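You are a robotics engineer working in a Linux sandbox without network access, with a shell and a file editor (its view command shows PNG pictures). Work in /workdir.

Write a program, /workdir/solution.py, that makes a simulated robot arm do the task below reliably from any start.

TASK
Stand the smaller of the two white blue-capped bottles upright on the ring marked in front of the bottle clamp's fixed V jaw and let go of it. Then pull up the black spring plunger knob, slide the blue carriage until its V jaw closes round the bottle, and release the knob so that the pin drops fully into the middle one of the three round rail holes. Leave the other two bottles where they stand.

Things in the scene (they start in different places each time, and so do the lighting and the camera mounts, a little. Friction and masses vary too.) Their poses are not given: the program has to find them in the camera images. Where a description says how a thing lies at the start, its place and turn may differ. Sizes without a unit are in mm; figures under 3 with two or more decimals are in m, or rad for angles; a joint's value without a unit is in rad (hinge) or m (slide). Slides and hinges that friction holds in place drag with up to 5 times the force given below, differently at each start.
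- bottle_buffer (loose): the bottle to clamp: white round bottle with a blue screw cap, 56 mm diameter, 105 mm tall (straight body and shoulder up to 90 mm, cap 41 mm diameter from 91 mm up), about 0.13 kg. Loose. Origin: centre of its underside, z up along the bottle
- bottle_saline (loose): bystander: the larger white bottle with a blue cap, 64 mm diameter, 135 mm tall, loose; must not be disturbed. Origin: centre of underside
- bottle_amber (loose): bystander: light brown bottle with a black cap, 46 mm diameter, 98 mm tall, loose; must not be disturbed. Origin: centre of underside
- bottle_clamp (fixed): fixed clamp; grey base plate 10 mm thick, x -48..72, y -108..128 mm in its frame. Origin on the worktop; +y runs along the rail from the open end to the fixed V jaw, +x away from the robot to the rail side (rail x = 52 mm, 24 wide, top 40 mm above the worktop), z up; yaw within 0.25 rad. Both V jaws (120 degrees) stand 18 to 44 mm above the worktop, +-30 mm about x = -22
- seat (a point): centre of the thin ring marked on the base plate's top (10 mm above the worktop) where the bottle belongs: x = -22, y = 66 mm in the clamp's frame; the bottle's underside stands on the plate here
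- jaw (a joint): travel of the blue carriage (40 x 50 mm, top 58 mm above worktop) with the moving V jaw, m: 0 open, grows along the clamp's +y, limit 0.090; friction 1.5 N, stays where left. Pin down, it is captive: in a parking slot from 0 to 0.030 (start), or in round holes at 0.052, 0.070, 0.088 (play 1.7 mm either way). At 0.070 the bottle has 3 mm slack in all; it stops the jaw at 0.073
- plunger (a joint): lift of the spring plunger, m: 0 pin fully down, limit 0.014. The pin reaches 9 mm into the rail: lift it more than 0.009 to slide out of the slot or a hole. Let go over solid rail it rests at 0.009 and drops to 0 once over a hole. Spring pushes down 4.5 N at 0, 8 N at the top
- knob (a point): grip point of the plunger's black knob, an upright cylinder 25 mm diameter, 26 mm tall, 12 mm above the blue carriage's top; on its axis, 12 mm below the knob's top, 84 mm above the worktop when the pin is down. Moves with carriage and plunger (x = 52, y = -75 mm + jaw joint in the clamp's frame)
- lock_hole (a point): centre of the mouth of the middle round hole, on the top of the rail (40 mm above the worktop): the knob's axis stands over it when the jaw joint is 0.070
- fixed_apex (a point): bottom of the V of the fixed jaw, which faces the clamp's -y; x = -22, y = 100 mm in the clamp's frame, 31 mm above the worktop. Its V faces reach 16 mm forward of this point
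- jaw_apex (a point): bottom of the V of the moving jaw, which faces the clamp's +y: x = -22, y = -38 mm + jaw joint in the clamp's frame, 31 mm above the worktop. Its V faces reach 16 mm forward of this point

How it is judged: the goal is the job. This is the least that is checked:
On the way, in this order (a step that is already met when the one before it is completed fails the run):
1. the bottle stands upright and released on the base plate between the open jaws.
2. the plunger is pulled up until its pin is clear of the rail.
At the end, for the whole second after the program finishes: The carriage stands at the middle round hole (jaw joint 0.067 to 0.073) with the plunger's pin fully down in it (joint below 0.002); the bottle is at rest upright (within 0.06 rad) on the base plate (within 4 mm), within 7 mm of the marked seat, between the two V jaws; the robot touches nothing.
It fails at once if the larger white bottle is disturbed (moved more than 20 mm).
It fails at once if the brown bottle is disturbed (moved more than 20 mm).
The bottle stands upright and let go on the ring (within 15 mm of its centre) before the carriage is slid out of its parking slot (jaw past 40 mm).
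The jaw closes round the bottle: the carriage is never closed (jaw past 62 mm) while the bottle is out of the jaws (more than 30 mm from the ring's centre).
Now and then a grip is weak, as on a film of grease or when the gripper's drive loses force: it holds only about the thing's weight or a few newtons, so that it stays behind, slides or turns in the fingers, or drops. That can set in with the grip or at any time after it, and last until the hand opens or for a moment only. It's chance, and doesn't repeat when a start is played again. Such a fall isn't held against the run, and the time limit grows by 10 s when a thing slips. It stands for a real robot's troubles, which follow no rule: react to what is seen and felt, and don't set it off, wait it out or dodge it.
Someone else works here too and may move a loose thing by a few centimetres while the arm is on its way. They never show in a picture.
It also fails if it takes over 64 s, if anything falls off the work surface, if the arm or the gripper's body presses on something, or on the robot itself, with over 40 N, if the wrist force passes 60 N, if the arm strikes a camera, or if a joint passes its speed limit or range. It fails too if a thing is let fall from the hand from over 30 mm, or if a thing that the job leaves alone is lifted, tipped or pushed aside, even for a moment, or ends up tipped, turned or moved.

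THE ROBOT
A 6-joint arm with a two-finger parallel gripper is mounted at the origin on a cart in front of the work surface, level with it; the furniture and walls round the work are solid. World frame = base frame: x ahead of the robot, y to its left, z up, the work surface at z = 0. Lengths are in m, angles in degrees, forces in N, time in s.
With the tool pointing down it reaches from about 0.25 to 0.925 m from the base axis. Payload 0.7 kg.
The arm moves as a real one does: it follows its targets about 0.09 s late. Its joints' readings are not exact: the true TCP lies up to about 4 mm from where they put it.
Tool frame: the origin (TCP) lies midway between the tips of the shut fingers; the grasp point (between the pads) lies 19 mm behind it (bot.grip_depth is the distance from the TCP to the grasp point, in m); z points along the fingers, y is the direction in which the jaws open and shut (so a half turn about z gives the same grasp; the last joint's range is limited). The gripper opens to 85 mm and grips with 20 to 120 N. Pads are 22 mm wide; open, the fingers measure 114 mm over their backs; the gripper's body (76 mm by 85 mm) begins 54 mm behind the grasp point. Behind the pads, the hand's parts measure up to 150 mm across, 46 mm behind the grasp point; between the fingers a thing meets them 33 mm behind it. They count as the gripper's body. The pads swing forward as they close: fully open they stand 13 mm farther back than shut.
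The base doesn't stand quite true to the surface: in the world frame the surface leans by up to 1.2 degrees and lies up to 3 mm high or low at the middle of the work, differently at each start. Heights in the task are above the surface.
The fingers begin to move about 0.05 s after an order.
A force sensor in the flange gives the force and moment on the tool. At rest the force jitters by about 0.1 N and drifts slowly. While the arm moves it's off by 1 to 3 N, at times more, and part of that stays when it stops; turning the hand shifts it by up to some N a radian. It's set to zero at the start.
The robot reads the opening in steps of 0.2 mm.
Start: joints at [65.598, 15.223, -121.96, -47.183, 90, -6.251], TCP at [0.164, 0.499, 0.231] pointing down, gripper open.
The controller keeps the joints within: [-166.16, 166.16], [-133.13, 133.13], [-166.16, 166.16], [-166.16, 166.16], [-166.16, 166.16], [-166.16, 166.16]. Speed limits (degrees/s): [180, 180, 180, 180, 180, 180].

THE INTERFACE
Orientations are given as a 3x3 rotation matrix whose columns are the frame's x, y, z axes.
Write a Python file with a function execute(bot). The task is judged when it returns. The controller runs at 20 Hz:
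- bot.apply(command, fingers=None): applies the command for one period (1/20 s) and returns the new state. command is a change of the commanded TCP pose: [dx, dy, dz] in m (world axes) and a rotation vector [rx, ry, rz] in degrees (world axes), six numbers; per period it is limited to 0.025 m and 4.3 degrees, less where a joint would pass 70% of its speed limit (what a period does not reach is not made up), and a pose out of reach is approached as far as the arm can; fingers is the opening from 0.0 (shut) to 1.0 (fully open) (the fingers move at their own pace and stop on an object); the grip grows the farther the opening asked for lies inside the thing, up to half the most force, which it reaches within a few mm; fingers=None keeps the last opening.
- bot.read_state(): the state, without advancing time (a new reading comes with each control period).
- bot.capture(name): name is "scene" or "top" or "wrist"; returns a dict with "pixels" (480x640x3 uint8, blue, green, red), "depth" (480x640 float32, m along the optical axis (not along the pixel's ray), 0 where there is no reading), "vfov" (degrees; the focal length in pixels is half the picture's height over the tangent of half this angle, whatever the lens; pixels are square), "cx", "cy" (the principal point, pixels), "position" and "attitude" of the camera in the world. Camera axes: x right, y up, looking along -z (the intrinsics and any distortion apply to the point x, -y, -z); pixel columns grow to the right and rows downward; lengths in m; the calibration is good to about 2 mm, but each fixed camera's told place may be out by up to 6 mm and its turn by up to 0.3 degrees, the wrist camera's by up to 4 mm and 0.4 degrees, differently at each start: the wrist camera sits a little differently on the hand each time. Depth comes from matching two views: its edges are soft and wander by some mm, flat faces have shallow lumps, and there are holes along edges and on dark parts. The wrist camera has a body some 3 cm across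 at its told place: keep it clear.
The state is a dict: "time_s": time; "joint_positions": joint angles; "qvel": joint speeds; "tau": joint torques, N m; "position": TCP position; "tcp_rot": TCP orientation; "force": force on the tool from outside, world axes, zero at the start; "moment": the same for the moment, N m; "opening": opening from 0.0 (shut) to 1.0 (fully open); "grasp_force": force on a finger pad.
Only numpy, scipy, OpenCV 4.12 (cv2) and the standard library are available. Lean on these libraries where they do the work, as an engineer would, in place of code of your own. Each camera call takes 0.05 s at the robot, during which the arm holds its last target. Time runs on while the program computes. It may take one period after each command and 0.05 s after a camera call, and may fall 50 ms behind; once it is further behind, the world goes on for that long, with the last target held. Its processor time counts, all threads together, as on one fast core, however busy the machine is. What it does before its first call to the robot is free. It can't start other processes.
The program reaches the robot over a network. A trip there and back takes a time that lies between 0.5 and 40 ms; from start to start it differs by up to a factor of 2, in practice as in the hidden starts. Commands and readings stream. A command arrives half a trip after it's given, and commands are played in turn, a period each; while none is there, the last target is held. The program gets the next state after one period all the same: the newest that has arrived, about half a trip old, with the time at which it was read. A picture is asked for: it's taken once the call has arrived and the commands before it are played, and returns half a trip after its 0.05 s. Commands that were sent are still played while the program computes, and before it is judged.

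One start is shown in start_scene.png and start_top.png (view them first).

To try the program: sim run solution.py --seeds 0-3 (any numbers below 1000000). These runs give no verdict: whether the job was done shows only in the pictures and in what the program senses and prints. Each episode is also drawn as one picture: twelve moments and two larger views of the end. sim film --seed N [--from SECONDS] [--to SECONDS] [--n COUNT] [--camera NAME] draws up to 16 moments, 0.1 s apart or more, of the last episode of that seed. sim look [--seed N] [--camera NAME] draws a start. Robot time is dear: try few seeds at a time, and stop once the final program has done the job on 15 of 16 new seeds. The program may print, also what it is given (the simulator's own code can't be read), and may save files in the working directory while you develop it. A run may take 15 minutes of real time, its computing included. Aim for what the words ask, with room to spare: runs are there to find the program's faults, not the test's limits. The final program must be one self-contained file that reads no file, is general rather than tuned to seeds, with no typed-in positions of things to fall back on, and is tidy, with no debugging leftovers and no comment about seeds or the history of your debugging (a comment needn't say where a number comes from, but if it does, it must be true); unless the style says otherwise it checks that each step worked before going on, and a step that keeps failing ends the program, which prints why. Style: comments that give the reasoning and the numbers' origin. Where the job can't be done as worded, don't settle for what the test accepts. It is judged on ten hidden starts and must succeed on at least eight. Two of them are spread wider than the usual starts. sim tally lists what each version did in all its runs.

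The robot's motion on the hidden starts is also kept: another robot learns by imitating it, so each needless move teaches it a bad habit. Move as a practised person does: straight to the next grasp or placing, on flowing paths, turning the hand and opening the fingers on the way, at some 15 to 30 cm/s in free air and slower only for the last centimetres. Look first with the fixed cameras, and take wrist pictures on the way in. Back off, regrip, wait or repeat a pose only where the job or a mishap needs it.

View /workdir/start_scene.png

View /workdir/start_top.png

```bash
cd /workdir; ls -la; sim --help; sim run --help; sim look --help; sim film --help; nproc; python3 -V
```

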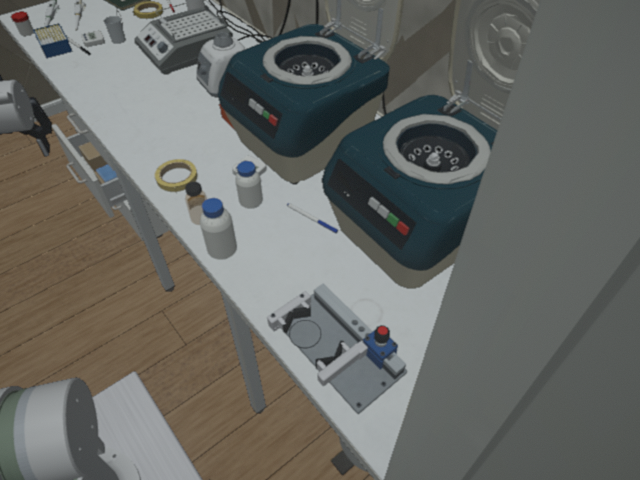

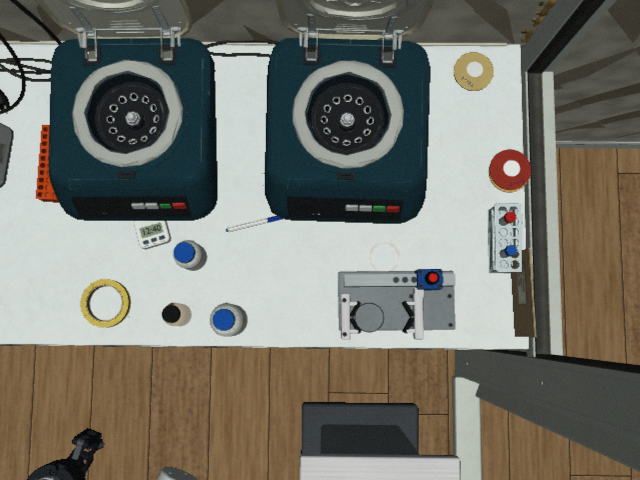

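```text
total 876
drwxr-xr-x  3 agent agent   4096 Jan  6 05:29 .
drwxr-xr-x 23 root  root    4096 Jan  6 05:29 ..
drwxr-xr-x  2 agent agent   4096 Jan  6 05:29 pics
-rw-r--r--  1 agent agent 399051 Jan  1  1970 start_scene.png
-rw-r--r--  1 agent agent 480439 Jan  1  1970 start_top.png
usage: sim [-h] {run,look,film,tally} ...

positional arguments:
  {run,look,film,tally}

options:
  -h, --help            show this help message and exit
usage: sim run [-h] [--seeds SEEDS] [--film] program

positional arguments:
  program

options:
  -h, --help     show this help message and exit
  --seeds SEEDS
  --film
usage: sim look [-h] [--seed SEED] [--camera CAMERA]

options:
  -h, --help       show this help message and exit
  --seed SEED
  --camera CAMERA
usage: sim film [-h] [--seed SEED] [--from START] [--to STOP] [--n N]
                [--camera CAMERA]

options:
  -h, --help       show this help message and exit
  --seed SEED
  --from START
  --to STOP
  --n N
  --camera CAMERA
4
Python 3.13.15
```

```bash
cd /workdir; for s in 1 2 3 4 5 6; do sim look --seed $s --camera top; done; sim look --seed 1 --camera wrist; sim look --seed 1; ls pics; sim tally
```

```text
picture: /workdir/pics/look_1.png
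picture: /workdir/pics/look_2.png
picture: /workdir/pics/look_3.png
picture: /workdir/pics/look_4.png
picture: /workdir/pics/look_5.png
picture: /workdir/pics/look_6.png
picture: /workdir/pics/look_7.png
picture: /workdir/pics/look_8.png
look_1.png
look_2.png
look_3.png
look_4.png
look_5.png
look_6.png
look_7.png
look_8.png
no runs yet
```

```bash
cd /workdir; for s in 7 8 9 10 11 12; do sim look --seed $s --camera top; done; python3 -c "
import cv2,numpy as np
im=[cv2.imread(f'pics/look_{i}.png') for i in [1,2,3,4,5,6,9,10,11,12,13,14]]
print([i.shape for i in im])
cv2.imwrite('m.png',np.vstack([np.hstack(im[i:i+3]) for i in (0,3,6,9)]))
cv2.imwrite('m2.png',np.hstack([cv2.imread(f'pics/look_{i}.png') for i in (7,8)]))"
```

View /workdir/m.png

View /workdir/m2.png

```text
picture: /workdir/pics/look_9.png
picture: /workdir/pics/look_10.png
picture: /workdir/pics/look_11.png
picture: /workdir/pics/look_12.png
picture: /workdir/pics/look_13.png
picture: /workdir/pics/look_14.png
[(480, 640, 3), (480, 640, 3), (480, 640, 3), (480, 640, 3), (480, 640, 3), (480, 640, 3), (480, 640, 3), (480, 640, 3), (480, 640, 3), (480, 640, 3), (480, 640, 3), (480, 640, 3)]
```

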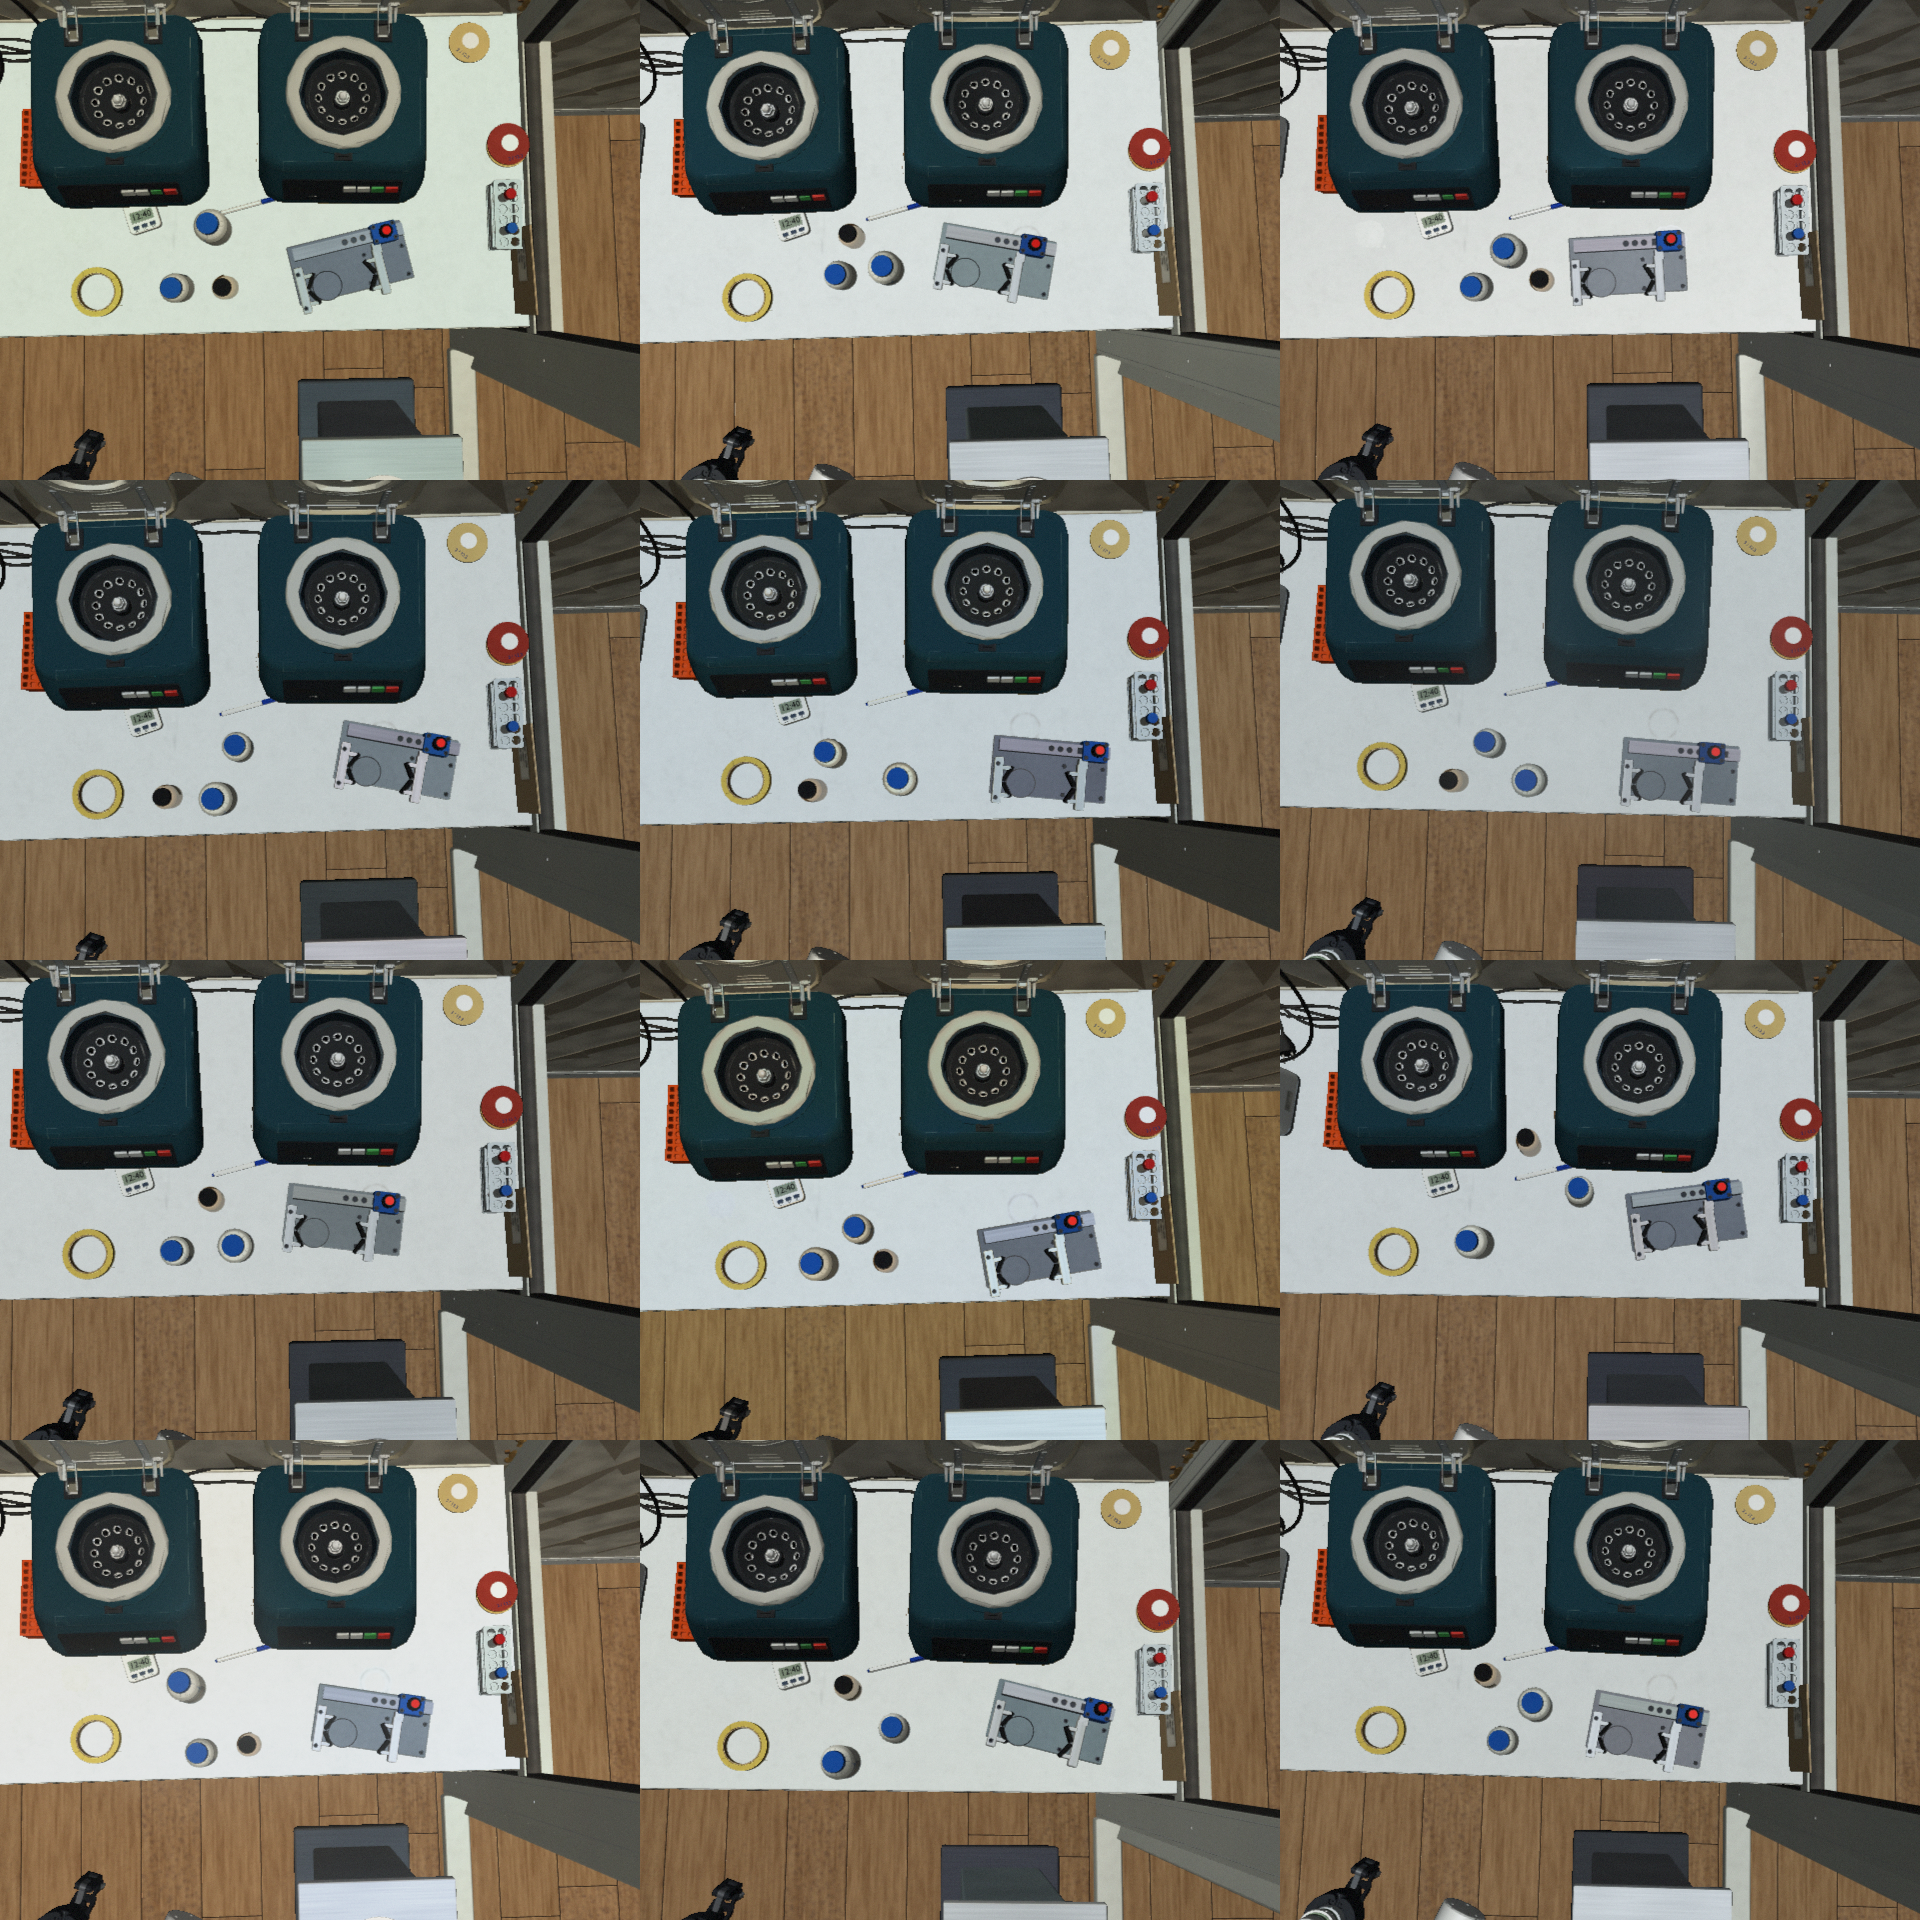

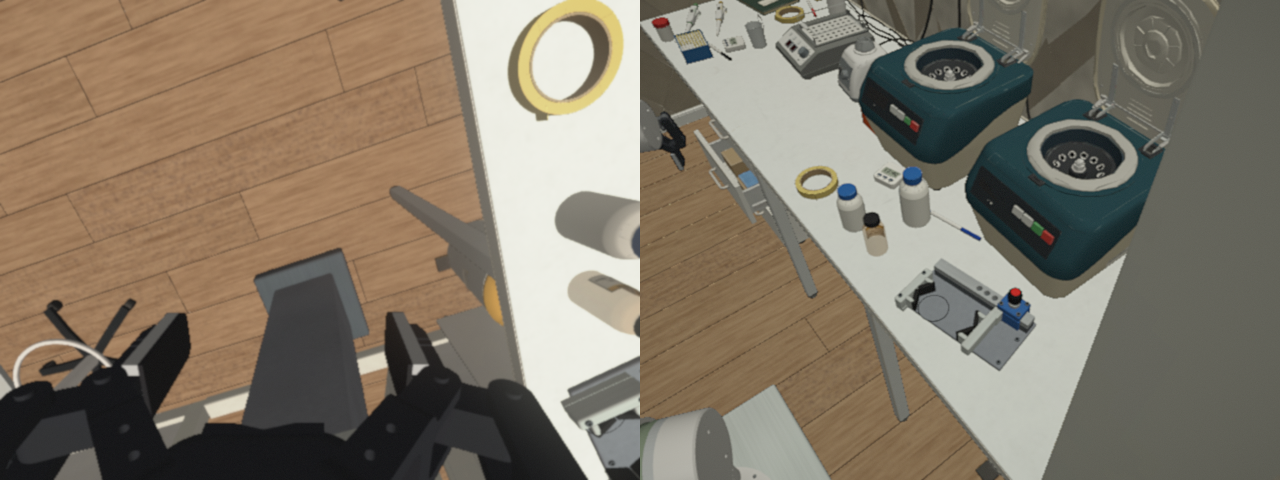

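```bash
cd /workdir; mkdir -p data; cat > grab.py <<'E'
import pickle,os,glob,numpy as np
def execute(bot):
    d={n:bot.capture(n) for n in ("top","scene","wrist")}
    d['top2']=bot.capture('top')
    d['state']=bot.read_state()
    k=len(glob.glob('/workdir/data/s*.pkl'))
    pickle.dump(d,open(f'/workdir/data/s{int(d["top"]["position"][0]*1e7)}.pkl','wb'))
    np.set_printoptions(precision=4,suppress=True)
    print(int(d["top"]["position"][0]*1e7),bot.grip_depth,[a for a in dir(bot) if a[0]!='_'])
    for n in ("top","scene","wrist"):
        print(n,{k:v for k,v in d[n].items() if k not in('pixels','depth')})
    print(d['state'])
E
time sim run grab.py --seeds 0-1; ls data pics
```

```text
seed 0: ran (1.62 s)
  peaks (forces smoothed over 0.04 s; joint_speed as a share of its limit): {'wrist_N': 0.02, 'joint_speed': 0.0}
  printed:
    4399282 0.0187 ['PlanningError', 'apply', 'capture', 'grip_depth', 'read_state']
    top {'vfov': 38.43416143975491, 'cx': 314.18173113160134, 'cy': 242.3313432528035, 'position': array([0.4399, 0.1379, 1.3902]), 'attitude': array([[ 0.0027,  0.9955, -0.0944],
           [-1.    ,  0.0018, -0.0095],
           [-0.0093,  0.0944,  0.9955]])}
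    scene {'vfov': 50.85350540365041, 'cx': 326.79249380761297, 'cy': 242.38555929748648, 'position': array([ 0.1569, -0.3806,  0.8148]), 'attitude': array([[ 0.7753,  0.4951, -0.3922],
           [-0.6309,  0.5772, -0.5185],
           [-0.0303,  0.6494,  0.7598]])}
    wrist {'vfov': 70.74562772735895, 'cx': 319.88572071432515, 'cy': 244.11359930770377, 'position': array([0.1996, 0.572 , 0.3733]), 'attitude': array([[ 0.95  ,  0.2966,  0.0974],
           [-0.3122,  0.9024,  0.2969],
           [ 0.0002, -0.3125,  0.9499]])}
    {'time_s': 0.3083, 'joint_positions': array([  65.598 ,   15.2532, -121.9864,  -47.1623,   90.0003,   -6.2509]), 'qvel': array([-0.1102,  0.0247, -0.0586, -0.023 ,  0.0119,  0.0188]), 'tau': array([ -0.024 , -17.0136,   9.1165,  -2.512 ,  -0.0257,   0.0063]), 'position': array([0.1634, 0.4986, 0.2308]), 'tcp_rot': array([[ 0.3115,  0.9502, -0.0006],
           [ 0.9502, -0.3115, -0.0012],
           [-0.0013, -0.0002, -1.    ]]), 'force': array([ 0.1247, -0.138 , -0.0906]), 'moment': array([-0.0019,  0.0047, -0.0047]), 'grasp_force': 0.0, 'opening': 1.0003747072599531}
seed 1: ran (1.62 s)
  peaks (forces smoothed over 0.04 s; joint_speed as a share of its limit): {'wrist_N': 0.02, 'joint_speed': 0.0}
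  printed:
    4621364 0.0187 ['PlanningError', 'apply', 'capture', 'grip_depth', 'read_state']
    top {'vfov': 38.43416143975491, 'cx': 314.18173113160134, 'cy': 242.3313432528035, 'position': array([0.4621, 0.1442, 1.3844]), 'attitude': array([[-0.0192,  0.9984, -0.0537],
           [-0.9998, -0.0188,  0.0077],
           [ 0.0067,  0.0538,  0.9985]])}
    scene {'vfov': 50.85350540365041, 'cx': 326.79249380761297, 'cy': 242.38555929748648, 'position': array([ 0.1864, -0.3522,  0.827 ]), 'attitude': array([[ 0.7772,  0.4893, -0.3957],
           [-0.6291,  0.5892, -0.5071],
           [-0.015 ,  0.643 ,  0.7657]])}
    wrist {'vfov': 70.74562772735895, 'cx': 319.88572071432515, 'cy': 244.11359930770377, 'position': array([0.1996, 0.572 , 0.3733]), 'attitude': array([[ 0.95  ,  0.2966,  0.0974],
           [-0.3122,  0.9024,  0.2969],
           [ 0.0002, -0.3125,  0.9499]])}
    {'time_s': 0.3083, 'joint_positions': array([  65.5986,   15.2523, -121.9866,  -47.162 ,   90.0006,   -6.251 ]), 'qvel': array([-0.0327, -0.0417,  0.049 ,  0.1262, -0.0389, -0.0094]), 'tau': array([ -0.2939, -22.9491,  12.1448,  -2.5326,  -0.0108,  -0.0056]), 'position': array([0.1634, 0.4986, 0.2308]), 'tcp_rot': array([[ 0.3115,  0.9502, -0.0006],
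           [ 0.9502, -0.3115, -0.0012],
           [-0.0013, -0.0002, -1.    ]]), 'force': array([ 0.0297,  0.2327, -0.092 ]), 'moment': array([-0.0044,  0.0041, -0.0035]), 'grasp_force': 0.0, 'opening': 1.0003747072599531}
2 run
data:
s4399282.pkl
s4621364.pkl

pics:
look_1.png
look_10.png
look_11.png
look_12.png
look_13.png
look_14.png
look_2.png
look_3.png
look_4.png
look_5.png
look_6.png
look_7.png
look_8.png
look_9.png

real	0m5.965s
user	0m0.024s
sys	0m0.016s
```

```bash
cd /workdir; sim run grab.py --seeds 2-11 | grep -E "^seed|^    [0-9]"; cat > v.py <<'E'
import pickle,glob,numpy as np,cv2
def cloud(c):
    f=240/np.tan(np.radians(c['vfov'])/2)
    v,u=np.mgrid[0:480,0:640]
    d=c['depth']
    P=np.stack([(u-c['cx'])/f*d,-(v-c['cy'])/f*d,-d],-1)
    return P@c['attitude'].T+c['position']
if __name__=='__main__':
    d=pickle.load(open('data/s4399282.pkl','rb'))
    out=[]
    for n in('top','scene'):
        P=cloud(d[n]);z=P[...,2]
        im=cv2.applyColorMap(np.clip((z+.01)/.16*255,0,255).astype('u1'),cv2.COLORMAP_TURBO);im[d[n]['depth']==0]=0
        s=(slice(180,380),slice(120,520)) if n=='top' else (slice(150,430),slice(100,500))
        out.append(cv2.resize(np.hstack([im[s],d[n]['pixels'][s]]),None,fx=2.4,fy=2.4,interpolation=cv2.INTER_NEAREST))
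    cv2.imwrite('m.png',np.vstack(out))
    P=cloud(d['top'])
    np.set_printoptions(precision=4,suppress=True)
    for uv in [(300,300),(250,270),(50,280),(480,320),(300,345),(350,215),(350,195),(350,175),(350,70),(185,252),(225,318),(432,278),(370,317),(365,278),(600,400),(545,200),(560,365)]:
        print(uv,P[uv[1],uv[0]])
E
python3 v.py
```

View /workdir/m.png

```text
seed 2: ran (1.66 s)
    4205291 0.0187 ['PlanningError', 'apply', 'capture', 'grip_depth', 'read_state']
seed 3: ran (1.6 s)
    4128656 0.0187 ['PlanningError', 'apply', 'capture', 'grip_depth', 'read_state']
seed 4: ran (1.66 s)
    4573330 0.0187 ['PlanningError', 'apply', 'capture', 'grip_depth', 'read_state']
seed 5: ran (1.66 s)
    4150225 0.0187 ['PlanningError', 'apply', 'capture', 'grip_depth', 'read_state']
seed 6: ran (1.6 s)
    4424871 0.0187 ['PlanningError', 'apply', 'capture', 'grip_depth', 'read_state']
seed 7: ran (1.63 s)
    4270240 0.0187 ['PlanningError', 'apply', 'capture', 'grip_depth', 'read_state']
seed 8: ran (1.63 s)
    4245003 0.0187 ['PlanningError', 'apply', 'capture', 'grip_depth', 'read_state']
seed 9: ran (1.62 s)
    4302771 0.0187 ['PlanningError', 'apply', 'capture', 'grip_depth', 'read_state']
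seed 10: ran (1.62 s)
    4476811 0.0187 ['PlanningError', 'apply', 'capture', 'grip_depth', 'read_state']
seed 11: ran (1.66 s)
    4060205 0.0187 ['PlanningError', 'apply', 'capture', 'grip_depth', 'read_state']
(300, 300) [0.4548 0.1784 0.0334]
(250, 270) [0.5138 0.2779 0.0286]
(50, 280) [0.4937 0.6806 0.0138]
(480, 320) [ 0.4162 -0.1804  0.0036]
(300, 345) [ 0.341   0.1925 -0.4563]
(350, 215) [0.6077 0.0848 0.1485]
(350, 195) [0.4399 0.1379 1.3902]
(350, 175) [0.6648 0.0883 0.2337]
(350, 70) [0.8507 0.0877 0.2281]
(185, 252) [0.5512 0.4122 0.0056]
(225, 318) [0.4189 0.3283 0.013 ]
(432, 278) [ 0.4999 -0.0859  0.0032]
(370, 317) [0.4218 0.0403 0.0206]
(365, 278) [0.4982 0.0507 0.0337]
(600, 400) [ 0.2945 -0.3079  0.2689]
(545, 200) [ 0.6591 -0.318  -0.    ]
(560, 365) [ 0.3338 -0.312   0.0762]
```

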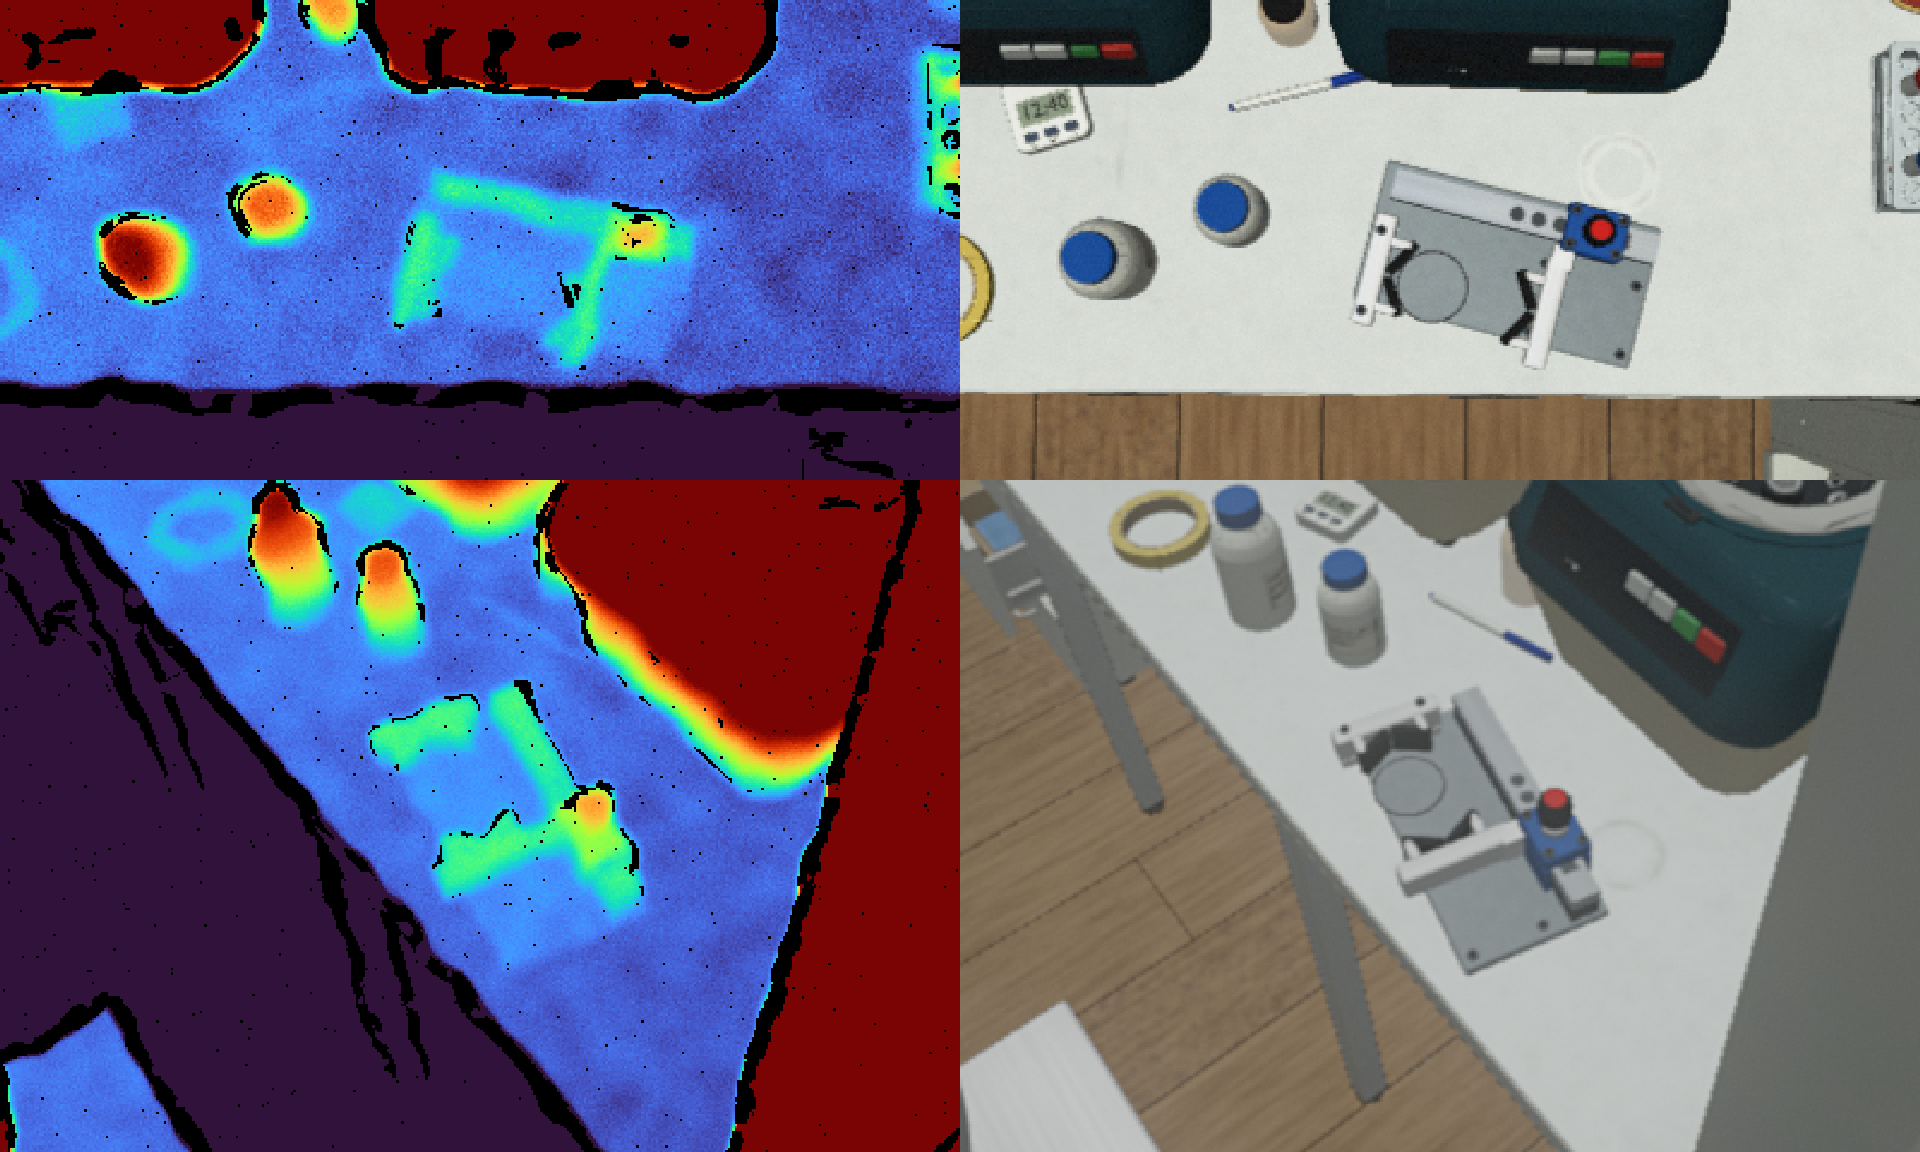

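```bash
cd /workdir; rm pics/*; for s in $(seq 13 60); do sim look --seed $s --camera top; done > looks.txt; python3 -c "
import cv2,numpy as np
fs=[l.split()[1] for l in open('looks.txt')]
im=[cv2.imread(f)[130:370,110:530] for f in fs]
im=[cv2.putText(i.copy(),str(13+k),(5,230),0,.7,(0,0,255),2) for k,i in enumerate(im)]
cv2.imwrite('m.png',cv2.resize(np.vstack([np.hstack(im[i:i+6]) for i in range(0,48,6)]),None,fx=.8,fy=.8,interpolation=cv2.INTER_AREA))"
cat > h.py <<'E'
from v import *
import matplotlib
E
cat > h.py <<'E'
from v import *
np.set_printoptions(precision=4,suppress=True,linewidth=200)
for fn in sorted(glob.glob('data/s*.pkl')):
    d=pickle.load(open(fn,'rb'));r=[]
    for n in('top','scene'):
        P=cloud(d[n])[d[n]['depth']>0]
        m=(P[:,0]>.39)&(P[:,0]<.62)&(P[:,1]>-.2)&(P[:,1]<.6)&(abs(P[:,2])<.03)
        Q=P[m];A=np.c_[Q[:,:2]-[.48,.2],np.ones(len(Q))];k=np.ones(len(Q),bool)
        for t in(.012,.008,.005,.005,.004):
            c=np.linalg.lstsq(A[k],Q[k,2],rcond=None)[0];k=abs(A@c-Q[:,2])<t
        r+=[np.degrees(c[0]),np.degrees(c[1]),c[2]*1e3]
    print(fn,np.round(r,2))
H=np.zeros((200,260))
for n in('top','scene'):
    P=cloud(d[n])[d[n]['depth']>0]
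    i=((1-P[:,0])/.005).astype(int);j=((.75-P[:,1])/.005).astype(int);m=(i>=0)&(i<200)&(j>=0)&(j<260)
    np.maximum.at(H,(i[m],j[m]),P[m,2])
im=cv2.resize(cv2.applyColorMap(np.clip(H/.5*255,0,255).astype('u1'),cv2.COLORMAP_TURBO),None,fx=4,fy=4,interpolation=0)
for x in np.arange(0,1,.1): cv2.line(im,(0,int((1-x)*800)),(1040,int((1-x)*800)),(255,255,255));cv2.putText(im,'%.1f'%x,(0,int((1-x)*800)),0,.5,(255,255,255))
for y in np.arange(-.5,.75,.1): cv2.line(im,(int((.75-y)*800),0),(int((.75-y)*800),800),(255,255,255));cv2.putText(im,'%.1f'%y,(int((.75-y)*800),15),0,.5,(255,255,255))
cv2.imwrite('m2.png',im)
print(H[60:90,130].round(3))
E
python3 h.py
```

View /workdir/m.png

View /workdir/m2.png

```text
data/s4060205.pkl [ 0.2  -0.57 -4.3   0.4  -0.44 -1.12]
data/s4128656.pkl [ 0.68  0.19 -5.85  1.32  0.24 -7.38]
data/s4150225.pkl [-0.38  0.86 -7.67 -0.85  0.69  0.77]
data/s4205291.pkl [ 0.3   0.87  1.35  0.46  1.13 -0.32]
data/s4245003.pkl [-0.65 -0.25 -7.75 -0.69 -0.36 -1.63]
data/s4270240.pkl [0.55 0.87 3.11 0.54 1.22 2.29]
data/s4302771.pkl [-0.11 -0.74  6.48 -0.39 -0.18 -1.22]
data/s4399282.pkl [-0.13  0.84 10.65 -0.    0.93 11.46]
data/s4424871.pkl [-1.44 -0.09 -1.57 -1.3   0.14 12.09]
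data/s4476811.pkl [-0.97  0.69  0.79 -0.94  0.68 11.02]
data/s4573330.pkl [-0.82 -0.01 -2.66 -0.84 -0.24  2.14]
data/s4621364.pkl [-0.94  0.11  2.48 -0.76  0.16 -2.47]
[0.241 0.241 0.238 0.239 0.238 0.236 0.236 0.231 0.223 0.221 0.217 0.213 0.211 0.21  0.209 0.205 0.198 0.19  0.143 0.171 0.158 0.004 0.004 0.005 0.    0.003 0.007 0.009 0.02  0.028]
```

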